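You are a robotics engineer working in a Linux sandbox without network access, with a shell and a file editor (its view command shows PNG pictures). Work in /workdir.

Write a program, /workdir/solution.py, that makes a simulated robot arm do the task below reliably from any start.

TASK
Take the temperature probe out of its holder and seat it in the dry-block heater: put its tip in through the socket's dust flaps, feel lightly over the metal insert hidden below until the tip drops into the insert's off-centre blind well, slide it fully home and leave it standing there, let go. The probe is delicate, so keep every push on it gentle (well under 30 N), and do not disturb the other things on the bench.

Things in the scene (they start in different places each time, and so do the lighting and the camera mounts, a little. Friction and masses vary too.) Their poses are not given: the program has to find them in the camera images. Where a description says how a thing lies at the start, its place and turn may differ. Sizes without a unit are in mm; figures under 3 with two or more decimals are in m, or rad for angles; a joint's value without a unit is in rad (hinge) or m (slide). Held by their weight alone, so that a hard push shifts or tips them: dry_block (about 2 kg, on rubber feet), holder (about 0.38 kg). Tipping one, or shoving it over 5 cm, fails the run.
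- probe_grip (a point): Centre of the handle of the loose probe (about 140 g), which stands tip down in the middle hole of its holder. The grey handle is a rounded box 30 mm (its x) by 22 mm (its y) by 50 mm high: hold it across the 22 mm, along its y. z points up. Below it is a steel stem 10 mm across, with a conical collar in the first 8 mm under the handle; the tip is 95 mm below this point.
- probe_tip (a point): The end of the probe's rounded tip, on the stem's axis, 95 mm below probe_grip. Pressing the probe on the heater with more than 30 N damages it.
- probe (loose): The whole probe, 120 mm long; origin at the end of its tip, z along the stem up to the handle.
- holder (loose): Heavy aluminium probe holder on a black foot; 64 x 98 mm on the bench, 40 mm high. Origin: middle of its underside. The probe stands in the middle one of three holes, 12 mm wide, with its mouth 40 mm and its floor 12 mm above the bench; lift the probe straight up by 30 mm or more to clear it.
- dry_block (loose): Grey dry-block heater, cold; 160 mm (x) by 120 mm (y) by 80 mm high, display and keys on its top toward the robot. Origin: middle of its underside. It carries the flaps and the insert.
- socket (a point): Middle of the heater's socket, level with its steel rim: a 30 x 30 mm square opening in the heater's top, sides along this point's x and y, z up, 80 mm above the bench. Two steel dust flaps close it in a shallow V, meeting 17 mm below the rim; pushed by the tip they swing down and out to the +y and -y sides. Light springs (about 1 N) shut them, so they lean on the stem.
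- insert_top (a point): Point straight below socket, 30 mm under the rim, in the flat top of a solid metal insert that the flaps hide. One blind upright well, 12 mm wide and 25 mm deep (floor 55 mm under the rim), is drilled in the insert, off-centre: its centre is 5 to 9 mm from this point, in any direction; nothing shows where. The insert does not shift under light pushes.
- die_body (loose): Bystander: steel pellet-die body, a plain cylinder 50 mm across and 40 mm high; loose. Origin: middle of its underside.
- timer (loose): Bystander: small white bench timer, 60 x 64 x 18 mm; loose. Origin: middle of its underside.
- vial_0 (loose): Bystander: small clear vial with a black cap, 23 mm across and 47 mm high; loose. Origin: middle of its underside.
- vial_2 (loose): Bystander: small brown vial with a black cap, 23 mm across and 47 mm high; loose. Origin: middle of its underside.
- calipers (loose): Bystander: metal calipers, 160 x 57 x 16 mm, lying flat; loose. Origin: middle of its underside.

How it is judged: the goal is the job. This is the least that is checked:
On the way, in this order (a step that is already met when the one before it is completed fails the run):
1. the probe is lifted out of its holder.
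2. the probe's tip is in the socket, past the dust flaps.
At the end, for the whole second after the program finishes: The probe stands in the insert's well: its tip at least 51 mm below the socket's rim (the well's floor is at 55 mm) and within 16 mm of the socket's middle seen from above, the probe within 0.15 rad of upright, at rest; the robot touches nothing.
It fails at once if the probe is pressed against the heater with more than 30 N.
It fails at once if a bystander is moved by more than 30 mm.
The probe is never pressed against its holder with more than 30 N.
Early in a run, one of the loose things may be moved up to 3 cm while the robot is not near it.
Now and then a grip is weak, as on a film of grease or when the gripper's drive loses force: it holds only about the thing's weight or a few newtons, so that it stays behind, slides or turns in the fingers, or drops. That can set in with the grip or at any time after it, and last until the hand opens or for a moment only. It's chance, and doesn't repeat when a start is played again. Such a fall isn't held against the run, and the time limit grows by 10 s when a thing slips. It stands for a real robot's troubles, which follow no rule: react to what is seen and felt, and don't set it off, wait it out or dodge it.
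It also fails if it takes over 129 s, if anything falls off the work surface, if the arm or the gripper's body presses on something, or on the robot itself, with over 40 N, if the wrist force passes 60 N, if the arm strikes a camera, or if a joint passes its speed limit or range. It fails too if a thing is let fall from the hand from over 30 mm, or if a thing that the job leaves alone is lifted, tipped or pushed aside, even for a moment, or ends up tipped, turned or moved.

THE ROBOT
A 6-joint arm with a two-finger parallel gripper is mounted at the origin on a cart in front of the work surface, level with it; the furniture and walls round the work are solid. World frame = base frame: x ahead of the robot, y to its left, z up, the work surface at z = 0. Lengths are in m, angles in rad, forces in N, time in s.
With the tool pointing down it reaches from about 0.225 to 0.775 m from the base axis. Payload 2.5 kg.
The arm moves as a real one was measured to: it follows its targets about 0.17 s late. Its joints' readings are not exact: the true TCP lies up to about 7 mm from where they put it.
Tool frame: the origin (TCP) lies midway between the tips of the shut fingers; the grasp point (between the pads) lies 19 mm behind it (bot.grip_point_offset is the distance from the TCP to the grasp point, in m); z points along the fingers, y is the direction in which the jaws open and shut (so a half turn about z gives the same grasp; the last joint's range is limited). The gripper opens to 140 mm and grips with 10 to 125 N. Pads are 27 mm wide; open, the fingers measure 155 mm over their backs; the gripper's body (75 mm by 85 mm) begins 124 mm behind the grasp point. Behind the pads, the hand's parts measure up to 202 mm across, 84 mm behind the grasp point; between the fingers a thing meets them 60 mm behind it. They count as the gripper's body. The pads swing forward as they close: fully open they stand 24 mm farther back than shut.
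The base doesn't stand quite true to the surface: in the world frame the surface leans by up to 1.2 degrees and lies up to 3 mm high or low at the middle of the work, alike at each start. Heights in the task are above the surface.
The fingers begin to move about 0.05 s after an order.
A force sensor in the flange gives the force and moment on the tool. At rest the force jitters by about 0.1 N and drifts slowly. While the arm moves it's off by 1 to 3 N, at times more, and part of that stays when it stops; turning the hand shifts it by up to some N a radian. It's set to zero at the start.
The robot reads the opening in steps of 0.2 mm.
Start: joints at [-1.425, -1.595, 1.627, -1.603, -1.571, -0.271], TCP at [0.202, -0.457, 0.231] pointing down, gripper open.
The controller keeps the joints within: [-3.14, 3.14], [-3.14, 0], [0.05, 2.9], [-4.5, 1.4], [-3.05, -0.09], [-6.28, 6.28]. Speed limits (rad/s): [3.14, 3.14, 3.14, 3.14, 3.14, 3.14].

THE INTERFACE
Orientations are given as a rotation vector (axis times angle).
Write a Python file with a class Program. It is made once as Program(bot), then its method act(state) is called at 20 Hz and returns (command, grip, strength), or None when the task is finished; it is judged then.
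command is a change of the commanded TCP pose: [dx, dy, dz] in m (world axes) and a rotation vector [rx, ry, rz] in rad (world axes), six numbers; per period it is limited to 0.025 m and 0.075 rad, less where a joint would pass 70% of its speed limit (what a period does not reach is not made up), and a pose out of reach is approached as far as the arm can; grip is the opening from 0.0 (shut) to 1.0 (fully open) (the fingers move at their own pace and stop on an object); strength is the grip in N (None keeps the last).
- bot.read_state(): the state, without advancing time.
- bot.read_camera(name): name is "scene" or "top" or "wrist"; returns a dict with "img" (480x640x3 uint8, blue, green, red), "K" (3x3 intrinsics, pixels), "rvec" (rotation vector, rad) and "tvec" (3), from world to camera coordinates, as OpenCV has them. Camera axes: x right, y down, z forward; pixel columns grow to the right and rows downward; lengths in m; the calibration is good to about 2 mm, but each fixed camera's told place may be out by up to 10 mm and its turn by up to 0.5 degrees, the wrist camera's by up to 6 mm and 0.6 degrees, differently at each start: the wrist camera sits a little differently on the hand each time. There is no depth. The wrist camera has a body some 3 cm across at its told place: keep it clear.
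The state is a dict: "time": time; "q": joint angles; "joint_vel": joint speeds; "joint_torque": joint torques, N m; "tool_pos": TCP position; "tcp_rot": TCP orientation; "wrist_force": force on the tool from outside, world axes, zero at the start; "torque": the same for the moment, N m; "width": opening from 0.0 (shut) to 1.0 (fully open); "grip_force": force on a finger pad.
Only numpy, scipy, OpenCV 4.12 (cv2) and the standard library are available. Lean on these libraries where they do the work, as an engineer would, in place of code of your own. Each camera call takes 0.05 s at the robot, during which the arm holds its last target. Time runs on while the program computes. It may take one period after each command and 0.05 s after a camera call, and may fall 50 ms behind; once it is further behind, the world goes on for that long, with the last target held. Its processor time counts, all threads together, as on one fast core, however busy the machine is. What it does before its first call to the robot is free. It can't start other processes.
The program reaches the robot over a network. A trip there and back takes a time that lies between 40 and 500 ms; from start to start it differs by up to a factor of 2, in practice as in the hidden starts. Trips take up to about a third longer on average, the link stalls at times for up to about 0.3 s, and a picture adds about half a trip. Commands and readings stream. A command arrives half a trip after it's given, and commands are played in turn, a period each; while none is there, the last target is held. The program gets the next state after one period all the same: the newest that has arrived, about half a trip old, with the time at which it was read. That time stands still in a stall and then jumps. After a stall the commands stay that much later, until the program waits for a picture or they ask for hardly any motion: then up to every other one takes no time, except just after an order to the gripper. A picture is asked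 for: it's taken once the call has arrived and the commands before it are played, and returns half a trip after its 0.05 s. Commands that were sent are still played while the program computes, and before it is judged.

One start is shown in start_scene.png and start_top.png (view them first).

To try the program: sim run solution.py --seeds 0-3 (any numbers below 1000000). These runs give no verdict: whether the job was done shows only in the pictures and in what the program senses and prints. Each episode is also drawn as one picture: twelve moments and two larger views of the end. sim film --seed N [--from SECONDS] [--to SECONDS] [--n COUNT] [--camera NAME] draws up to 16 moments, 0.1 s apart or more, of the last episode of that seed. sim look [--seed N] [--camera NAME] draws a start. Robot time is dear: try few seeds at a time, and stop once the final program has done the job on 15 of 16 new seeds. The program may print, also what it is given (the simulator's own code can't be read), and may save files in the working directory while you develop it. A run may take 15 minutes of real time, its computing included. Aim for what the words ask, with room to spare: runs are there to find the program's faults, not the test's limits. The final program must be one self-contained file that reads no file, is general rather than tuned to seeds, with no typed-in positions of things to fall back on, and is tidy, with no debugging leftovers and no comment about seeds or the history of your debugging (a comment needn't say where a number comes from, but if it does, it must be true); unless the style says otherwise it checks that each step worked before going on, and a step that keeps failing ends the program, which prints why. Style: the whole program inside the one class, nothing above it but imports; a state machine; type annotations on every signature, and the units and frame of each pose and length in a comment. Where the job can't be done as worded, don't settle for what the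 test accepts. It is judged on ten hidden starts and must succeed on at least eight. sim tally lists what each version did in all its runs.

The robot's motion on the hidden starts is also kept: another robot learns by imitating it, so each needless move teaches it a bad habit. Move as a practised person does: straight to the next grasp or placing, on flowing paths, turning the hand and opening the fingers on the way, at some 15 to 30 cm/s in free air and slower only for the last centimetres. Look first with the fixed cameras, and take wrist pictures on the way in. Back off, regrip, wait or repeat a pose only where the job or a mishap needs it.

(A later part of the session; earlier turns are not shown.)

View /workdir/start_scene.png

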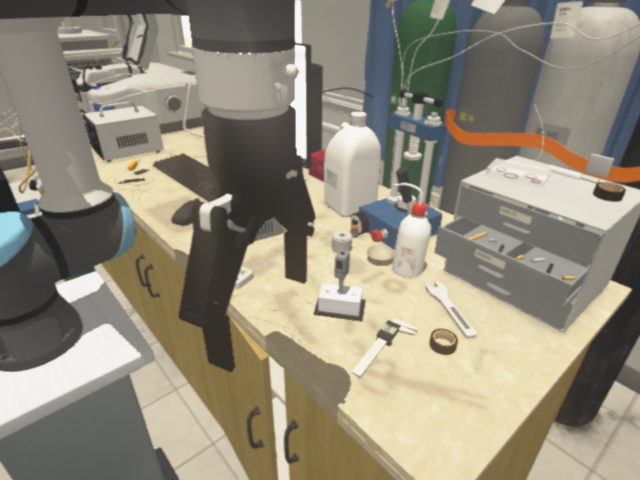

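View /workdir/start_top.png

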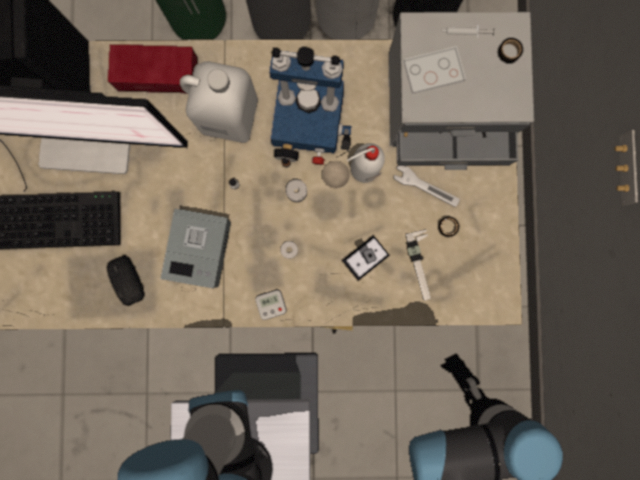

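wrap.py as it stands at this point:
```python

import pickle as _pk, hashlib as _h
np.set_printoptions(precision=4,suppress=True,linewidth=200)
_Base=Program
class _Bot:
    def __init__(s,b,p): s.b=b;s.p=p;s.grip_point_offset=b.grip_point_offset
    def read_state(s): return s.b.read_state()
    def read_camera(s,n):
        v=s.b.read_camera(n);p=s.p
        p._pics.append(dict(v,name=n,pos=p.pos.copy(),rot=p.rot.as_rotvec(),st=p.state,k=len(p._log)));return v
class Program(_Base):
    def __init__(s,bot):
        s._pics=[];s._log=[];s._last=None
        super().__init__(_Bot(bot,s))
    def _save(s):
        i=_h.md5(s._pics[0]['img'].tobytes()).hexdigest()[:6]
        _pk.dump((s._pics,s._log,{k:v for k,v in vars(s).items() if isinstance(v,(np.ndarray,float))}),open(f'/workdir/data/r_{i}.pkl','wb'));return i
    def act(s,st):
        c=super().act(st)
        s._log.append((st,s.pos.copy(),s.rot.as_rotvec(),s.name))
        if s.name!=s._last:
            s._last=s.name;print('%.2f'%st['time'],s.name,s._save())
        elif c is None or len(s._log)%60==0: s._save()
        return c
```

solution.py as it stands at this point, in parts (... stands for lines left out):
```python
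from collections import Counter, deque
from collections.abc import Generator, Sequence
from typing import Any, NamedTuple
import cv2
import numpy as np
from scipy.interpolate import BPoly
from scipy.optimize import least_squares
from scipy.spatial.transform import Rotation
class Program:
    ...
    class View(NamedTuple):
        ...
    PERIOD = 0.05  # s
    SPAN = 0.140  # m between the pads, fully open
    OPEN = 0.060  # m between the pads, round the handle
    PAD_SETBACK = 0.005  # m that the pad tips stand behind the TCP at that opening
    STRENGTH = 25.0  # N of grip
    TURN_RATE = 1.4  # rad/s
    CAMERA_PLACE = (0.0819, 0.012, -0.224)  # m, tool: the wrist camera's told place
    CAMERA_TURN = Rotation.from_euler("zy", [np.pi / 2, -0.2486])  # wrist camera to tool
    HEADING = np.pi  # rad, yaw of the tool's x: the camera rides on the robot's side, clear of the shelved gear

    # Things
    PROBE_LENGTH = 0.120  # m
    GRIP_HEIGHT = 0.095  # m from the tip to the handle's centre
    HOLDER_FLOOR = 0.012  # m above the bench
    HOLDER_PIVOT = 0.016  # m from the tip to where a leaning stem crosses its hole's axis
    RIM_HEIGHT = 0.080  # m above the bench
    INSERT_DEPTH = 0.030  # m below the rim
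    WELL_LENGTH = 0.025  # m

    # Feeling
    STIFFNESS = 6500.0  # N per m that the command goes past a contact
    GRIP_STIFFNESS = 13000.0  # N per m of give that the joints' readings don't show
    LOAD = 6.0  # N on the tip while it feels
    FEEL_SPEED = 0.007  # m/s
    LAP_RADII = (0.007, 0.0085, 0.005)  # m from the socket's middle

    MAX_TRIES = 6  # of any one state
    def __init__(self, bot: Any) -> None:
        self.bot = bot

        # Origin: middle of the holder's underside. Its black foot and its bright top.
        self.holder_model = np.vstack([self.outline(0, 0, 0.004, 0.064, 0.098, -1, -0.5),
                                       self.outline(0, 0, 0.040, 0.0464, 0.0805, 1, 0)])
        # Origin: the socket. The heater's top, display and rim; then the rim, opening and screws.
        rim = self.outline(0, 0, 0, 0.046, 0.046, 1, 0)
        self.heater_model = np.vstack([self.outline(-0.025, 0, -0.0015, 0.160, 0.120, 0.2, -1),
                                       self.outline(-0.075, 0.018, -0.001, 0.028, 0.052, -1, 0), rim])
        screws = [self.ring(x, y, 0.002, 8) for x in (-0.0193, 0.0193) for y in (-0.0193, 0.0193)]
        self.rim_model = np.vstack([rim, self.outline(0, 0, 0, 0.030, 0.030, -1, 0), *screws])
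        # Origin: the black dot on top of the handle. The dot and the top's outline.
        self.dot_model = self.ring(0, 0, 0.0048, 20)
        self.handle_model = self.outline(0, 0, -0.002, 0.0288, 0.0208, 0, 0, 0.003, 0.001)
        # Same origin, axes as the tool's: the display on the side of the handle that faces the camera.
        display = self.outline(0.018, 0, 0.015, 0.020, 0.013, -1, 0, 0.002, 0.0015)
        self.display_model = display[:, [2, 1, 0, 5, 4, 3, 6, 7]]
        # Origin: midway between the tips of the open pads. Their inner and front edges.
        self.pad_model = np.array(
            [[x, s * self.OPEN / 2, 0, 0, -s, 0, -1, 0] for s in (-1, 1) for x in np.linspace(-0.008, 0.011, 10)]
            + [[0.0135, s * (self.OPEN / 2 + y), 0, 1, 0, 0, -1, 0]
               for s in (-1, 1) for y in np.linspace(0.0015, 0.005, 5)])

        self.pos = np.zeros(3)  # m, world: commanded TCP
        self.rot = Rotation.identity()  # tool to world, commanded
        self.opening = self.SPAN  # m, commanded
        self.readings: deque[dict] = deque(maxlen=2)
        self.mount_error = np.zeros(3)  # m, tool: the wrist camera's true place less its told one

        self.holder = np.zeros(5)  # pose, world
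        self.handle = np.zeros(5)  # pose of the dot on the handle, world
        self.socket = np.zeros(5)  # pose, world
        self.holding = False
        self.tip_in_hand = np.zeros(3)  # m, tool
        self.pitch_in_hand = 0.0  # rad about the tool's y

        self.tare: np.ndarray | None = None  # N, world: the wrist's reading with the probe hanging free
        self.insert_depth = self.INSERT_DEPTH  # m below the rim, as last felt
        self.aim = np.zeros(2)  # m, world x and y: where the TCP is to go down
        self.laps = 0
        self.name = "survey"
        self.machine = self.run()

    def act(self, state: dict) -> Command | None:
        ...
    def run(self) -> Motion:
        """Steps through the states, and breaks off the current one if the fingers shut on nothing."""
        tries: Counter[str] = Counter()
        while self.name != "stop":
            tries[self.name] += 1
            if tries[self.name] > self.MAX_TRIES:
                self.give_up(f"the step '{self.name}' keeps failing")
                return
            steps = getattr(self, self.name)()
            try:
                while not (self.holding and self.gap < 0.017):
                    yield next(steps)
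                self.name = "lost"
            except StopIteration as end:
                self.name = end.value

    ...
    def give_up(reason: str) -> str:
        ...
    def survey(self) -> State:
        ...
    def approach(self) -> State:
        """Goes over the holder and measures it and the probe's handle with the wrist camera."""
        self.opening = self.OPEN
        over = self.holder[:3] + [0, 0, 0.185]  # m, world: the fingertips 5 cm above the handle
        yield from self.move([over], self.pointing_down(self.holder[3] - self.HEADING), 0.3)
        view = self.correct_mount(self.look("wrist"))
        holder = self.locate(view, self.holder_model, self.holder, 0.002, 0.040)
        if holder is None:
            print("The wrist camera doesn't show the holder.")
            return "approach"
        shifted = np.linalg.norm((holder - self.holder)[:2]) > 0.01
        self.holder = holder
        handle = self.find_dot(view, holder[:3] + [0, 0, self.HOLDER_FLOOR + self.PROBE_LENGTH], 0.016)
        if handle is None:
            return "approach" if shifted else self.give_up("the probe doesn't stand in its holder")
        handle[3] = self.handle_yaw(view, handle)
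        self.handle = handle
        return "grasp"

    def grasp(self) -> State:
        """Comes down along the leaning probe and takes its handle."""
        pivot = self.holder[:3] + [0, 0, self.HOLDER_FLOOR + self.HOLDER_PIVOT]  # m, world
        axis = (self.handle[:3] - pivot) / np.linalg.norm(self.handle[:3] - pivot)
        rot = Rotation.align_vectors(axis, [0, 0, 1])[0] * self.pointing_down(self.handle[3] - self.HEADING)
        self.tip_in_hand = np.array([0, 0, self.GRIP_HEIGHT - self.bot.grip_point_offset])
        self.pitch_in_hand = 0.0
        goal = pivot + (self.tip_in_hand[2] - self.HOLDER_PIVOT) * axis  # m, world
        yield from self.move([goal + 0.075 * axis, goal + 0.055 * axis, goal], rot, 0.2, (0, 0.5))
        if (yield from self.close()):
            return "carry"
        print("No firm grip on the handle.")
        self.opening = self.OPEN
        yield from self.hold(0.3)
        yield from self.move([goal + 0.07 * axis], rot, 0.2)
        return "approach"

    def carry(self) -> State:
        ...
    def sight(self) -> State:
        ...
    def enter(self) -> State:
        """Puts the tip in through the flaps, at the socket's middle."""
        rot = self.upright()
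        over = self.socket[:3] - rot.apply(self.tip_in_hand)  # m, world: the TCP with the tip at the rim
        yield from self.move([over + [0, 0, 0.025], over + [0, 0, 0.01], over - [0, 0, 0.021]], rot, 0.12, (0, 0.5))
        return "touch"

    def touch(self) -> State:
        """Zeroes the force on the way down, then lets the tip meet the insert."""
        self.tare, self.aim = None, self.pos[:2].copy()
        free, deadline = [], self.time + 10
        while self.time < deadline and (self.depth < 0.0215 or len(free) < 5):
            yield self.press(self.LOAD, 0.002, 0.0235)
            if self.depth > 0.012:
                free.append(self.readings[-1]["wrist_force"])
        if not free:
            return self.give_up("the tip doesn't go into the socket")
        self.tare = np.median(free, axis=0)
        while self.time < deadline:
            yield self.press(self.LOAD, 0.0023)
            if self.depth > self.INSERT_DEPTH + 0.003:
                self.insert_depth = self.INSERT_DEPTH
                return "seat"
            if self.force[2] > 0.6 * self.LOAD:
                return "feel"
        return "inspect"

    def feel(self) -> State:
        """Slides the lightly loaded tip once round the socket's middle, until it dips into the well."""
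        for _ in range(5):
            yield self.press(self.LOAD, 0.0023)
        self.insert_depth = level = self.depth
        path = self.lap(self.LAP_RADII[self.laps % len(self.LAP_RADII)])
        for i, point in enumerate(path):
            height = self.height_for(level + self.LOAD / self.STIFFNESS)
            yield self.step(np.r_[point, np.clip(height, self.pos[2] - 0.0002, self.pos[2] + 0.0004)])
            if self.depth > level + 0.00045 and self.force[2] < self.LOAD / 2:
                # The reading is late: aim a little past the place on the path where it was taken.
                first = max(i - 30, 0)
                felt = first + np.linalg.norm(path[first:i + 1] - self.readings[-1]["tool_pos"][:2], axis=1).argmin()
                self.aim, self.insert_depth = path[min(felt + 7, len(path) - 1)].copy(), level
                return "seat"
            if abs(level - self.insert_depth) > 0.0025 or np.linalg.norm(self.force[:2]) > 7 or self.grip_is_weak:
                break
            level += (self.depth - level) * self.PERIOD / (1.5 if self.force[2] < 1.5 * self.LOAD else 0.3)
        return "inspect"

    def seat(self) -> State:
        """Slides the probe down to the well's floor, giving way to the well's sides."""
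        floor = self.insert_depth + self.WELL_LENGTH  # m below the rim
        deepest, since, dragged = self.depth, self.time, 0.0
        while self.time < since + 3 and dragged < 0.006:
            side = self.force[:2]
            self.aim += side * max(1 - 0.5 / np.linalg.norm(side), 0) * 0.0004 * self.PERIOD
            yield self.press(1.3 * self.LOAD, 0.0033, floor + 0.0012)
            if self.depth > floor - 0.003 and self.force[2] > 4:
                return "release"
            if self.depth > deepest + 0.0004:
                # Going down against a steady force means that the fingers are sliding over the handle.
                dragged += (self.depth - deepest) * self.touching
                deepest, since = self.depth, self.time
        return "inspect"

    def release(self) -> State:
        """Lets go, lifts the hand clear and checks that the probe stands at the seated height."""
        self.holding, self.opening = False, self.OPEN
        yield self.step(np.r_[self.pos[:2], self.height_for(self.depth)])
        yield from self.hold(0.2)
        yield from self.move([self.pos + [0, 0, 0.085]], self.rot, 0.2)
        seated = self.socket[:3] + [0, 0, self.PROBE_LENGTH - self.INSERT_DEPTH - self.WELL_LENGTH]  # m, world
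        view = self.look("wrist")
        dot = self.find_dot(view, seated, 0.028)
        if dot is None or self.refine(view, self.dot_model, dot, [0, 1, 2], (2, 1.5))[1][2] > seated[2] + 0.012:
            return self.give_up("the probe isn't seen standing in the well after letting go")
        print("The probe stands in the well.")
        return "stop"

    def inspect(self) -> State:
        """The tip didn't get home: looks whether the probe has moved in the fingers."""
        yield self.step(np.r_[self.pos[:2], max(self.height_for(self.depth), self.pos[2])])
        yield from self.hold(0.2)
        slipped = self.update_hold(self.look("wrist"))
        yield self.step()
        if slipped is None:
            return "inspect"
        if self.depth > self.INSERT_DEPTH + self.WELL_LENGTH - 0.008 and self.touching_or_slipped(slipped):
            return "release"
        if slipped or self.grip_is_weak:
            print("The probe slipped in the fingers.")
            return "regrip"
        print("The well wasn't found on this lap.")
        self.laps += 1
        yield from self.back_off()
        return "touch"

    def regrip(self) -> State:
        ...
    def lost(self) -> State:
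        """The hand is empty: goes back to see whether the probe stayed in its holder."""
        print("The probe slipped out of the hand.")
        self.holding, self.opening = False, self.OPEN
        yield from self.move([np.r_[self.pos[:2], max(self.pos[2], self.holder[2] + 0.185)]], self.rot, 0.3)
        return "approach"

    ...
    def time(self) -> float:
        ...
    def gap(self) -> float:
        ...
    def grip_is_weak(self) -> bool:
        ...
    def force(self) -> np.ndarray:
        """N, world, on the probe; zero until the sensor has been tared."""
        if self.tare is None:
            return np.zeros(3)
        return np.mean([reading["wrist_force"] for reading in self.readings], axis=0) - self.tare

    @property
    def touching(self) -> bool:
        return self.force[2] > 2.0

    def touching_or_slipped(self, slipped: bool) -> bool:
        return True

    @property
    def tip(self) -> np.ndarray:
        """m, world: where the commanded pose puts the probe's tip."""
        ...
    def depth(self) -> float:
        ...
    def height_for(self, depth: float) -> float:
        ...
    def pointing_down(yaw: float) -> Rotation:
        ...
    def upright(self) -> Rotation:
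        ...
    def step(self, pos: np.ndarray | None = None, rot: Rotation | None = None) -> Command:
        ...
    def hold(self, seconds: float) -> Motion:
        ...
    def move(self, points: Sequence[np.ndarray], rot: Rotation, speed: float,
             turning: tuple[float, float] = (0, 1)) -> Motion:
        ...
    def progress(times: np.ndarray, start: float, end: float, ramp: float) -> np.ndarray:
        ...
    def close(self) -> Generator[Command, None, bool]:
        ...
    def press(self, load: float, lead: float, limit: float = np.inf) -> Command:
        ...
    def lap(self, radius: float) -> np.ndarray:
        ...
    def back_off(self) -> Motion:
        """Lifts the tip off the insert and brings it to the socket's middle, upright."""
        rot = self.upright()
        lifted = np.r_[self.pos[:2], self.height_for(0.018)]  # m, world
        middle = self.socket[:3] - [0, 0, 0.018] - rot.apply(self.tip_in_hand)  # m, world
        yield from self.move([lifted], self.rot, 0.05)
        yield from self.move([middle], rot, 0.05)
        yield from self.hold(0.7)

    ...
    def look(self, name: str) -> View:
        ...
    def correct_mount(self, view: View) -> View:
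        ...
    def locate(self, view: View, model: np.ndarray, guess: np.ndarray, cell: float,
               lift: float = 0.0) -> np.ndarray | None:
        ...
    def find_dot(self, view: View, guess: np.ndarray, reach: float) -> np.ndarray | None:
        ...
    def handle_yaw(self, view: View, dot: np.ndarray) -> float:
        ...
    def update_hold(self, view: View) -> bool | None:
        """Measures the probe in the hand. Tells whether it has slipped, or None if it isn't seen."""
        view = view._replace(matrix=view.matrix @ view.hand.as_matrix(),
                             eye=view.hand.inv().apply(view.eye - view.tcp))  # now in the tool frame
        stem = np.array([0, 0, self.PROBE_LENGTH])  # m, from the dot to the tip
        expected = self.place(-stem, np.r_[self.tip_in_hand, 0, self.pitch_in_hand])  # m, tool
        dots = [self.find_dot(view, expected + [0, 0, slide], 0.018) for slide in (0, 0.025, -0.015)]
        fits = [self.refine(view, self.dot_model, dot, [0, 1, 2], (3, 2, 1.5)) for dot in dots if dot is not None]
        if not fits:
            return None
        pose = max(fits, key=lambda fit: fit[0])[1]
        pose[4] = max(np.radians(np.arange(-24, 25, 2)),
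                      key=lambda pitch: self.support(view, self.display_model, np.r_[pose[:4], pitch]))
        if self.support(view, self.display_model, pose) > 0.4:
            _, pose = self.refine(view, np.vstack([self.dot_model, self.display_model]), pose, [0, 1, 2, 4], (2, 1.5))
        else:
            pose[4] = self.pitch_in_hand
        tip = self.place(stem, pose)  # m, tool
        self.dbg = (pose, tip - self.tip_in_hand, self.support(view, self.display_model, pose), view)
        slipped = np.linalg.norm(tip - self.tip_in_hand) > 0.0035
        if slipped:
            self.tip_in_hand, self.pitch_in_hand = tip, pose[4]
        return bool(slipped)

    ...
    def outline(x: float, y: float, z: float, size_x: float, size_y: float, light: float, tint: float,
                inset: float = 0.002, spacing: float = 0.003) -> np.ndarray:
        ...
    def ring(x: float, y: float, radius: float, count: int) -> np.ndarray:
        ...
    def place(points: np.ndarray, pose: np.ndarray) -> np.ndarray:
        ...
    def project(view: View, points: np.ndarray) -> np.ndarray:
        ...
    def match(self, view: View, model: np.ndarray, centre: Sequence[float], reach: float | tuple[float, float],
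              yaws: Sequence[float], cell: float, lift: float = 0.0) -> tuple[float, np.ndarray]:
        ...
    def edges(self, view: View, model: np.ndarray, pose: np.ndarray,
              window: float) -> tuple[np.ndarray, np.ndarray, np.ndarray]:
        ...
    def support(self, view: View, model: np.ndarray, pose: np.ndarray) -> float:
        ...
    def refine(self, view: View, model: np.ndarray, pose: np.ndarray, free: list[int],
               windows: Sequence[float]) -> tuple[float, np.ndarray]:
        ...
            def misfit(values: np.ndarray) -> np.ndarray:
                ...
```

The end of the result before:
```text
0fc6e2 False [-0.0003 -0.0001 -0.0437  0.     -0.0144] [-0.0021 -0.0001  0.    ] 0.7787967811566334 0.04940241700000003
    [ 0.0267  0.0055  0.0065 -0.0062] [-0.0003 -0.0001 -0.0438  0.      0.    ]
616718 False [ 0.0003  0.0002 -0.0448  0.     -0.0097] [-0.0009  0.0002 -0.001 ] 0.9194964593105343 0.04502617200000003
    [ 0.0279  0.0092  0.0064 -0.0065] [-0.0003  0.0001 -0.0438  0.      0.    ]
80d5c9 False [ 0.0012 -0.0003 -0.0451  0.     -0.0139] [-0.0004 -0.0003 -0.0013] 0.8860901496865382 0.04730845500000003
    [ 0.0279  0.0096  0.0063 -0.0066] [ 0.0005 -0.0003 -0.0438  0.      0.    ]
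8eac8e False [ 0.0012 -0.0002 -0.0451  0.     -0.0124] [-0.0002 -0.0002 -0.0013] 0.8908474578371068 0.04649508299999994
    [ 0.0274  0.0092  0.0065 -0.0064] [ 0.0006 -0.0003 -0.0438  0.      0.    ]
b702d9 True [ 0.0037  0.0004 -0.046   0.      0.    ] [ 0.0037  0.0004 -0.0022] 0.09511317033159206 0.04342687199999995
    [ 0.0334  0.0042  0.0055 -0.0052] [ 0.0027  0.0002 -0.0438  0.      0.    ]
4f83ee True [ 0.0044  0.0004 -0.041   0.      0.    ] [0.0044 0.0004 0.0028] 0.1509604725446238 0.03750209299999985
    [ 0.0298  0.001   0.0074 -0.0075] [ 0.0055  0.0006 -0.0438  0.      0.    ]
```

```bash
cd /workdir; python3 - <<'E'
s=open('solution.py').read()
def rep(a,b):
    global s
    assert a in s,a
    s=s.replace(a,b)
def between(a,b,new):
    global s
    i=s.index(a);j=s.index(b,i);s=s[:i]+new+s[j:]
rep("self.outline(0.018, 0, 0.015, 0.020, 0.013,","self.outline(0.0185, 0, 0.015, 0.0184, 0.013,")
rep("0.0048, 20","0.00483, 20")
rep("deque(maxlen=2)","deque(maxlen=20)")
rep("        self.tare: np.ndarray | None = None  #","        self.tare = np.zeros(3)  #")
rep("clear of the shelved gear","away from tall gear")
rep("    WELL_LENGTH = 0.025  # m\n","    WELL_LENGTH = 0.025  # m\n    HOME_DEPTH = 0.049  # m below the rim: a tip seen deeper than this is at the well's floor\n")
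between("    def touch(","    def feel(",'''    def touch(self) -> State:
        """Zeroes the force on the way down and lets the tip meet the insert."""
        self.tare = np.median([reading["wrist_force"] for reading in self.readings], axis=0)
        self.aim = self.pos[:2].copy()
        deadline = self.time + 12
        while self.time < deadline:
            yield self.press(self.LOAD, 0.0023)
            if self.depth < self.INSERT_DEPTH - 0.006 and self.force[2] < 1.5:
                self.tare += 0.1 * self.force
            if self.depth > self.INSERT_DEPTH + 0.003:
                self.insert_depth = self.INSERT_DEPTH
                return "seat"
            if self.force[2] > self.LOAD / 2 and self.depth > self.INSERT_DEPTH - 0.012:
                return "feel"
        return "inspect"

''')
rep(" > 7 or self.grip_is_weak:"," > 7:")
rep("dragged < 0.006:","dragged < 0.006 and not (self.touching and self.grip_is_weak):")
rep("self.depth > self.INSERT_DEPTH + self.WELL_LENGTH - 0.008 and self.touching_or_slipped(slipped)","self.depth > self.HOME_DEPTH")
between("    def touching_or_slipped","    @property","")
rep('''            return "inspect"
        yield from self.back_off()''','''            return "inspect"
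        if self.depth > self.HOME_DEPTH:
            return "release"
        self.laps = 0
        yield from self.back_off()''')
between('''        """N, world, on the probe;''',"\n    @property",'''        """N, world, on the probe."""
        return np.mean([self.readings[i]["wrist_force"] for i in (-2, -1)], axis=0) - self.tare
''')
rep("        yield from self.hold(0.7)\n","")
between("        self.dbg =","        slipped =","")
open('solution.py','w').write(s)
E
cat >> wrap.py <<'E'
    def locate(s,v,m,g,*a):
        r=super().locate(v,m,g,*a);print('   loc',r,None if r is None else (r-g)[:4]);return r
    def update_hold(s,v):
        t=s.tip_in_hand;r=super().update_hold(v);print('   hold',r,s.tip_in_hand-t,'%.3f'%s.pitch_in_hand);return r
    def seat(s):
        r=yield from super().seat()
        print('   insert %.4f end %.4f'%(s.insert_depth,s.depth),s.force,s.tip[:2]-s.socket[:2]);return r
    def release(s):
        r=yield from super().release()
        g=[(round(l[0]['time'],1),round(l[0]['grip_force'])) for l in s._log if l[3] in('sight','enter','touch','feel','seat') and l[0]['grip_force']<18]
        if g: print('   WEAK',g[0],g[-1])
        return r
    def give_up(s,why):
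        print('GIVE UP',why);s.look('wrist');s.look('top');s.look('scene');return 'stop'
E
python3 - <<'E'
w=open('/workdir/wrap.py').read()
w=w.replace("print('%.2f'%st['time'],s.name,s._save())","print('%.1f'%st['time'],s.name,s._save() if s.name=='approach' else s._save() and '',end='; ')")
open('/workdir/wrap.py','w').write(w)
E
cat solution.py wrap.py > dev.py; sim run dev.py --seeds 9-14 | grep -v drawn
```

```text
seed 9: stopped at 0.59 s: the program stopped with an error, or used up its computing time (0.59 s)
  peaks (forces smoothed over 0.04 s; joint_speed as a share of its limit): {'wrist_N': 0.04, 'joint_speed': 0.0}
  printed:
    Traceback (most recent call last):
      File "/workdir/dev.py", line 647, in act
        c=super().act(st)
      File "/workdir/dev.py", line 117, in act
        return next(self.machine, None)
      File "/workdir/dev.py", line 130, in run
        yield next(steps)
              ~~~~^^^^^^^
      File "/workdir/dev.py", line 144, in survey
        view = self.look("top")
      File "/workdir/dev.py", line 459, in look
        shot = self.bot.read_camera(name)
      File "/workdir/dev.py", line 638, in read_camera
        p._pics.append(dict(v,name=n,pos=p.pos.copy(),rot=p.rot.as_rotvec(),st=p.state,k=len(p._log)));return v
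                                                                               ^^^^^^^
    AttributeError: 'Program' object has no attribute 'state'. Did you mean: 'State'?
seed 10: stopped at 0.48 s: the program stopped with an error, or used up its computing time (0.48 s)
  peaks (forces smoothed over 0.04 s; joint_speed as a share of its limit): {'wrist_N': 0.04, 'joint_speed': 0.0}
  printed:
    Traceback (most recent call last):
      File "/workdir/dev.py", line 647, in act
        c=super().act(st)
      File "/workdir/dev.py", line 117, in act
        return next(self.machine, None)
      File "/workdir/dev.py", line 130, in run
        yield next(steps)
              ~~~~^^^^^^^
      File "/workdir/dev.py", line 144, in survey
        view = self.look("top")
      File "/workdir/dev.py", line 459, in look
        shot = self.bot.read_camera(name)
      File "/workdir/dev.py", line 638, in read_camera
        p._pics.append(dict(v,name=n,pos=p.pos.copy(),rot=p.rot.as_rotvec(),st=p.state,k=len(p._log)));return v
                                                                               ^^^^^^^
    AttributeError: 'Program' object has no attribute 'state'. Did you mean: 'State'?
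seed 11: stopped at 0.52 s: the program stopped with an error, or used up its computing time (0.52 s)
  peaks (forces smoothed over 0.04 s; joint_speed as a share of its limit): {'wrist_N': 0.04, 'joint_speed': 0.0}
  printed:
    Traceback (most recent call last):
      File "/workdir/dev.py", line 647, in act
        c=super().act(st)
      File "/workdir/dev.py", line 117, in act
        return next(self.machine, None)
      File "/workdir/dev.py", line 130, in run
        yield next(steps)
              ~~~~^^^^^^^
      File "/workdir/dev.py", line 144, in survey
        view = self.look("top")
      File "/workdir/dev.py", line 459, in look
        shot = self.bot.read_camera(name)
      File "/workdir/dev.py", line 638, in read_camera
        p._pics.append(dict(v,name=n,pos=p.pos.copy(),rot=p.rot.as_rotvec(),st=p.state,k=len(p._log)));return v
                                                                               ^^^^^^^
    AttributeError: 'Program' object has no attribute 'state'. Did you mean: 'State'?
seed 12: stopped at 0.64 s: the program stopped with an error, or used up its computing time (0.64 s)
  peaks (forces smoothed over 0.04 s; joint_speed as a share of its limit): {'wrist_N': 0.04, 'joint_speed': 0.0}
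  printed:
    Traceback (most recent call last):
      File "/workdir/dev.py", line 647, in act
        c=super().act(st)
      File "/workdir/dev.py", line 117, in act
        return next(self.machine, None)
      File "/workdir/dev.py", line 130, in run
        yield next(steps)
              ~~~~^^^^^^^
      File "/workdir/dev.py", line 144, in survey
        view = self.look("top")
      File "/workdir/dev.py", line 459, in look
        shot = self.bot.read_camera(name)
      File "/workdir/dev.py", line 638, in read_camera
        p._pics.append(dict(v,name=n,pos=p.pos.copy(),rot=p.rot.as_rotvec(),st=p.state,k=len(p._log)));return v
                                                                               ^^^^^^^
    AttributeError: 'Program' object has no attribute 'state'. Did you mean: 'State'?
seed 13: stopped at 0.62 s: the program stopped with an error, or used up its computing time (0.62 s)
  peaks (forces smoothed over 0.04 s; joint_speed as a share of its limit): {'wrist_N': 0.04, 'joint_speed': 0.0}
  printed:
    Traceback (most recent call last):
      File "/workdir/dev.py", line 647, in act
        c=super().act(st)
      File "/workdir/dev.py", line 117, in act
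        return next(self.machine, None)
      File "/workdir/dev.py", line 130, in run
        yield next(steps)
              ~~~~^^^^^^^
      File "/workdir/dev.py", line 144, in survey
        view = self.look("top")
      File "/workdir/dev.py", line 459, in look
        shot = self.bot.read_camera(name)
      File "/workdir/dev.py", line 638, in read_camera
        p._pics.append(dict(v,name=n,pos=p.pos.copy(),rot=p.rot.as_rotvec(),st=p.state,k=len(p._log)));return v
                                                                               ^^^^^^^
    AttributeError: 'Program' object has no attribute 'state'. Did you mean: 'State'?
seed 14: stopped at 0.67 s: the program stopped with an error, or used up its computing time (0.67 s)
  peaks (forces smoothed over 0.04 s; joint_speed as a share of its limit): {'wrist_N': 0.04, 'joint_speed': 0.0}
  printed:
    Traceback (most recent call last):
      File "/workdir/dev.py", line 647, in act
        c=super().act(st)
      File "/workdir/dev.py", line 117, in act
        return next(self.machine, None)
      File "/workdir/dev.py", line 130, in run
        yield next(steps)
              ~~~~^^^^^^^
      File "/workdir/dev.py", line 144, in survey
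        view = self.look("top")
      File "/workdir/dev.py", line 459, in look
        shot = self.bot.read_camera(name)
      File "/workdir/dev.py", line 638, in read_camera
        p._pics.append(dict(v,name=n,pos=p.pos.copy(),rot=p.rot.as_rotvec(),st=p.state,k=len(p._log)));return v
                                                                               ^^^^^^^
    AttributeError: 'Program' object has no attribute 'state'. Did you mean: 'State'?
6 run
```

```bash
cd /workdir; sed -i 's/st=p.state/st=p.readings[-1]/' wrap.py; cat solution.py wrap.py > dev.py; sim run dev.py --seeds 9 | grep -v drawn | tee o.txt; grep -q Traceback o.txt || sim run dev.py --seeds 10-14 | grep -v drawn
```

```text
seed 9: ran (24.32 s, 0.37 s of it while the program computed)
  peaks (forces smoothed over 0.04 s; joint_speed as a share of its limit): {'wrist_N': 10.31, 'joint_speed': 0.45}
  printed:
    0.0 approach b4307f;    loc [ 0.5599 -0.2276  0.0066  0.6667  0.    ] [-0.0101 -0.0076  0.0066  0.0384]
    2.7 grasp ; 4.9 carry ;    loc [0.6061 0.1054 0.0804 0.1975 0.    ] [ 0.0111  0.0054  0.0004 -0.012 ]
       hold False [0. 0. 0.] 0.000
    6.9 enter ; 8.5 touch ; 11.2 feel ; 14.9 seat ;    insert 0.0264 end 0.0514 [-0.9669 -0.3366  4.0485] [-0.0077 -0.0022]
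    21.1 release ; The probe stands in the well.
    22.2 stop ; 
1 run
seed 10: ran (22.24 s, 0.39 s of it while the program computed)
  peaks (forces smoothed over 0.04 s; joint_speed as a share of its limit): {'wrist_N': 9.83, 'joint_speed': 0.63}
  printed:
    0.0 approach 0fc48e;    loc [ 0.4627 -0.2918  0.0043  0.2107  0.    ] [ 0.0047 -0.0088  0.0043  0.0012]
    2.2 grasp ; 4.3 carry ;    loc [ 0.6033  0.063   0.0797 -0.2387  0.    ] [ 0.0083 -0.022  -0.0003 -0.0292]
       hold False [0. 0. 0.] 0.000
    6.5 enter ; 8.4 touch ; 11.3 feel ; 12.5 seat ;    insert 0.0279 end 0.0530 [-0.8447 -0.0745  4.1215] [0.0064 0.0019]
    19.1 release ; The probe stands in the well.
    20.3 stop ; 
seed 11: ran (22.27 s, 0.39 s of it while the program computed)
  peaks (forces smoothed over 0.04 s; joint_speed as a share of its limit): {'wrist_N': 8.49, 'joint_speed': 0.6}
  printed:
    0.0 approach 9a10d1;    loc [ 0.5017 -0.2833  0.0027 -0.2154  0.    ] [ 0.0157 -0.0003  0.0027 -0.006 ]
    2.5 grasp ; 4.7 carry ;    loc [ 0.6382  0.0153  0.0802 -0.3251  0.    ] [ 0.0082  0.0303  0.0002 -0.0109]
       hold False [0. 0. 0.] 0.000
    6.6 enter ; 8.3 touch ; 11.9 feel ; 13.1 seat ;    insert 0.0296 end 0.0542 [-0.7753  0.2732  4.2873] [0.0046 0.0024]
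    19.1 release ; The probe stands in the well.
    20.3 stop ; 
seed 12: ran (26.46 s, 0.38 s of it while the program computed)
  peaks (forces smoothed over 0.04 s; joint_speed as a share of its limit): {'wrist_N': 9.25, 'joint_speed': 0.62}
  printed:
    0.0 approach 54a8ee;    loc [ 0.3939 -0.2014  0.0031 -0.1858  0.    ] [ 0.0024 -0.0129  0.0031  0.0236]
    2.6 grasp ; 5.1 carry ;    loc [ 0.6447  0.1164  0.0783 -0.223   0.    ] [-0.0103  0.0064 -0.0017 -0.0135]
       hold False [0. 0. 0.] 0.000
    7.3 enter ; 9.2 touch ; 12.3 feel ; 16.4 seat ;    insert 0.0273 end 0.0522 [-0.8034 -0.4226  4.2837] [-0.0061 -0.0023]
    23.1 release ; The probe stands in the well.
    24.3 stop ; 
seed 13: ran (26.75 s, 0.38 s of it while the program computed)
  peaks (forces smoothed over 0.04 s; joint_speed as a share of its limit): {'wrist_N': 9.56, 'joint_speed': 0.61}
  printed:
    0.0 approach d2effc;    loc [ 0.4035 -0.2059  0.0046 -0.354   0.    ] [-0.0055 -0.0069  0.0046 -0.0398]
    2.7 grasp ; 5.0 carry ;    loc [ 0.6232  0.1064  0.0803 -0.1645  0.    ] [-0.0118 -0.0286  0.0003  0.045 ]
       hold False [0. 0. 0.] 0.000
    7.3 enter ; 9.2 touch ; 12.3 feel ; 16.3 seat ;    insert 0.0272 end 0.0522 [-0.6413 -0.4078  4.9893] [-0.0069 -0.0019]
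    23.4 release ; The probe stands in the well.
    24.5 stop ; 
seed 14: ran (23.72 s, 0.35 s of it while the program computed)
  peaks (forces smoothed over 0.04 s; joint_speed as a share of its limit): {'wrist_N': 10.96, 'joint_speed': 0.6}
  printed:
    0.0 approach 1c29b6;    loc [ 0.4142 -0.3513  0.007   0.286   0.    ] [ 0.0017 -0.0123  0.007  -0.0281]
    2.3 grasp ; 4.6 carry ;    loc [0.5547 0.1492 0.0795 0.2546 0.    ] [ 0.0297 -0.0108 -0.0005  0.0452]
       hold False [0. 0. 0.] 0.000
    7.2 enter ; 9.1 touch ; 12.2 feel ; 13.6 seat ;    insert 0.0271 end 0.0522 [-0.7596  0.1183  4.2494] [0.0025 0.0059]
    20.4 release ; The probe stands in the well.
    21.6 stop ; 
5 run
```

```bash
cd /workdir; cat > inj.py <<'E'
_P2=Program
class Program(_P2):
    MODE='@M@'
    def act(s,st):
        d=s.__dict__;d.setdefault('_n',{});d.setdefault('_on',False);d.setdefault('_done',False)
        if s._on and s.MODE in('grease','seat'): st=dict(st,grip_force=27.)
        c=super().act(st)
        if c is None: return c
        n=s._n[s.name]=s._n.get(s.name,0)+1
        m=s.MODE;g=c[1]
        if m=='behind' and s.name=='carry' and n<16: g=.024/.14
        if m=='slide' and s.name=='carry' and n==8: g=.0225/.14
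        if m=='drop' and s.name=='carry' and 22<n<30: g=.026/.14
        if not s._done and (m in('grease','drive') and s.name=='feel' and n==12 or m=='seat' and s.name=='seat' and n==50): s._on=True
        if s._on:
            if g>.025/.14: s._on=False;s._done=True
            else: g=.0220/.14
        return c[0],g,c[2]
E
r(){ cat solution.py wrap.py > dev.py; sed "s/@M@/$1/" inj.py >> dev.py; echo == $1; sim run dev.py --seeds $2 | grep -v drawn; }; declare -f r > r.sh; r behind 9; r slide 10; r grease 12
```

```text
== behind
seed 9: ran (9.41 s, 0.33 s of it while the program computed)
  peaks (forces smoothed over 0.04 s; joint_speed as a share of its limit): {'wrist_N': 3.36, 'joint_speed': 0.45}
  printed:
    0.0 approach b4307f;    loc [ 0.5599 -0.2277  0.0066  0.666   0.    ] [-0.0101 -0.0077  0.0066  0.0377]
    2.7 grasp ; 4.9 carry ; GIVE UP the step 'lost' keeps failing
    6.2 lost ; 
1 run
== slide
seed 10: ran (23.59 s, 0.38 s of it while the program computed)
  peaks (forces smoothed over 0.04 s; joint_speed as a share of its limit): {'wrist_N': 9.61, 'joint_speed': 0.63}
  printed:
    0.0 approach 0fc48e;    loc [ 0.4626 -0.2918  0.0045  0.2106  0.    ] [ 0.0046 -0.0088  0.0045  0.0012]
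    2.2 grasp ; 4.3 carry ;    loc [ 0.6033  0.063   0.0798 -0.2385  0.    ] [ 0.0083 -0.022  -0.0002 -0.0291]
       hold True [ 0.0007 -0.0002  0.0135] 0.033
    6.5 enter ; 8.3 touch ; 12.0 feel ; 13.2 seat ;    insert 0.0303 end 0.0554 [-0.1382 -0.2508  4.7578] [0.0076 0.0023]
    20.5 release ; The probe stands in the well.
    21.6 stop ; 
1 run
== grease
seed 12: ran (41.92 s, 0.38 s of it while the program computed)
  peaks (forces smoothed over 0.04 s; joint_speed as a share of its limit): {'wrist_N': 10.11, 'joint_speed': 0.62}
  printed:
    0.0 approach 54a8ee;    loc [ 0.3939 -0.2014  0.0031 -0.1844  0.    ] [ 0.0024 -0.0129  0.0031  0.025 ]
    2.6 grasp ; 5.1 carry ;    loc [ 0.6447  0.1164  0.0785 -0.223   0.    ] [-0.0103  0.0064 -0.0015 -0.0136]
       hold False [0. 0. 0.] 0.000
    7.3 enter ; 9.2 touch ; 12.4 feel ; 13.5 seat ;    insert 0.0274 end 0.0350 [0.0553 0.6579 2.6998] [0.0035 0.002 ]
    19.2 inspect ;    hold True [ 0.      0.0001 -0.0083] 0.006
    The probe slipped in the fingers.
    20.2 regrip ;    hold False [0. 0. 0.] 0.006
    23.9 touch ; 27.5 feel ; 31.3 seat ;    insert 0.0267 end 0.0516 [-0.7799 -0.3453  4.4348] [-0.0058 -0.0012]
    38.5 release ; The probe stands in the well.
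    39.7 stop ; 
1 run
```

```bash
cd /workdir; python3 - <<'E'
s=open('solution.py').read()
s=s.replace('''                self.name = "lost"''','''                self.name, self.holding = "lost", False''')
s=s.replace('''hand.")
        self.holding, self.opening = False, self.OPEN''','''hand.")
        self.opening = self.OPEN''')
open('solution.py','w').write(s)
E
. r.sh; r behind 9; r seat 11; r drop 13
```

```text
== behind
seed 9: ran (29.62 s, 0.39 s of it while the program computed)
  peaks (forces smoothed over 0.04 s; joint_speed as a share of its limit): {'wrist_N': 9.73, 'joint_speed': 0.45}
  printed:
    0.0 approach b4307f;    loc [ 0.5599 -0.2276  0.0066  0.6667  0.    ] [-0.0101 -0.0076  0.0066  0.0384]
    2.7 grasp ; 4.9 carry ; The probe slipped out of the hand.
    6.2 lost ; 6.7 approach b4307f;    loc [ 0.5597 -0.2281  0.0066  0.6693  0.    ] [-0.0003 -0.0005 -0.      0.0026]
    7.9 grasp ; 10.1 carry ;    loc [0.6061 0.1053 0.0805 0.1979 0.    ] [ 0.0111  0.0053  0.0005 -0.0116]
       hold False [0. 0. 0.] 0.000
    12.1 enter ; 13.8 touch ; 16.6 feel ; 20.2 seat ;    insert 0.0266 end 0.0515 [-1.3921 -0.1205  4.3426] [-0.0082 -0.0022]
    26.4 release ; The probe stands in the well.
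    27.5 stop ; 
1 run
== seat
seed 11: ran (26.47 s, 0.39 s of it while the program computed)
  peaks (forces smoothed over 0.04 s; joint_speed as a share of its limit): {'wrist_N': 6.77, 'joint_speed': 0.6}
  printed:
    0.0 approach 9a10d1;    loc [ 0.5017 -0.2833  0.0027 -0.2154  0.    ] [ 0.0157 -0.0003  0.0027 -0.006 ]
    2.5 grasp ; 4.7 carry ;    loc [ 0.6382  0.0153  0.0802 -0.3251  0.    ] [ 0.0082  0.0303  0.0002 -0.0109]
       hold False [0. 0. 0.] 0.000
    6.6 enter ; 8.3 touch ; 11.9 feel ; 13.1 seat ;    insert 0.0296 end 0.0555 [ 0.2107 -0.4322  1.8225] [0.0045 0.0023]
    22.5 inspect ;    hold False [0. 0. 0.] 0.000
    23.3 release ; The probe stands in the well.
    24.5 stop ; 
1 run
== drop
seed 13: ran (13.49 s, 0.32 s of it while the program computed)
  peaks (forces smoothed over 0.04 s; joint_speed as a share of its limit): {'wrist_N': 5.04, 'joint_speed': 0.61}
  printed:
    0.0 approach d2effc;    loc [ 0.4035 -0.206   0.0043 -0.3538  0.    ] [-0.0055 -0.007   0.0043 -0.0397]
    2.7 grasp ; 5.0 carry ; The probe slipped out of the hand.
    7.0 lost ; 7.5 approach d2effc;    loc [ 0.4035 -0.2059  0.0049 -0.3533  0.    ] [0.0001 0.0002 0.0006 0.0005]
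    GIVE UP the probe doesn't stand in its holder
    9.3 stop ; 
1 run
```

View /workdir/pics/film_25_13.png

```bash
cd /workdir; ls -t pics | head -3; sim tally
```

```text
The path /workdir/pics/film_25_13.png does not exist. Please provide a valid path.
```

```text
film_35_13.png
film_34_11.png
film_33_9.png
versions 1-1: 4 runs
version 2, dev.py: 3 runs, on seeds 0-2; peak wrist force 2 N, highest fall 0 mm, largest shift of a thing to be left alone 0 mm
version 3, dev.py: 2 runs, on seeds 0-1; peak wrist force 14 N, highest fall 0 mm, largest shift of a thing to be left alone 3 mm
version 4, dev.py: 4 runs, on seeds 2-5; peak wrist force 65 N, highest fall 0 mm, largest shift of a thing to be left alone 0 mm
version 5, dev.py: 4 runs, on seeds 5-8; peak wrist force 18 N, highest fall 0 mm, largest shift of a thing to be left alone 0 mm
version 6, dev.py: 6 runs, on seeds 9-14; peak wrist force 0 N, highest fall 0 mm, largest shift of a thing to be left alone 0 mm
version 7, dev.py: 6 runs, on seeds 9-14; peak wrist force 11 N, highest fall 0 mm, largest shift of a thing to be left alone 1 mm
version 8, dev.py: 1 runs, on seeds 9; peak wrist force 3 N, highest fall 0 mm, largest shift of a thing to be left alone 0 mm
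version 9, dev.py: 1 runs, on seeds 10; peak wrist force 10 N, highest fall 0 mm, largest shift of a thing to be left alone 0 mm
version 10, dev.py: 1 runs, on seeds 12; peak wrist force 10 N, highest fall 0 mm, largest shift of a thing to be left alone 1 mm
version 11, dev.py: 1 runs, on seeds 9; peak wrist force 10 N, highest fall 0 mm, largest shift of a thing to be left alone 0 mm
version 12, dev.py: 1 runs, on seeds 11; peak wrist force 7 N, highest fall 0 mm, largest shift of a thing to be left alone 0 mm
version 13, dev.py: 1 runs, on seeds 13; peak wrist force 5 N, highest fall 103 mm, largest shift of a thing to be left alone 0 mm
The program as it stands hasn't run.
```

View /workdir/pics/film_35_13.png

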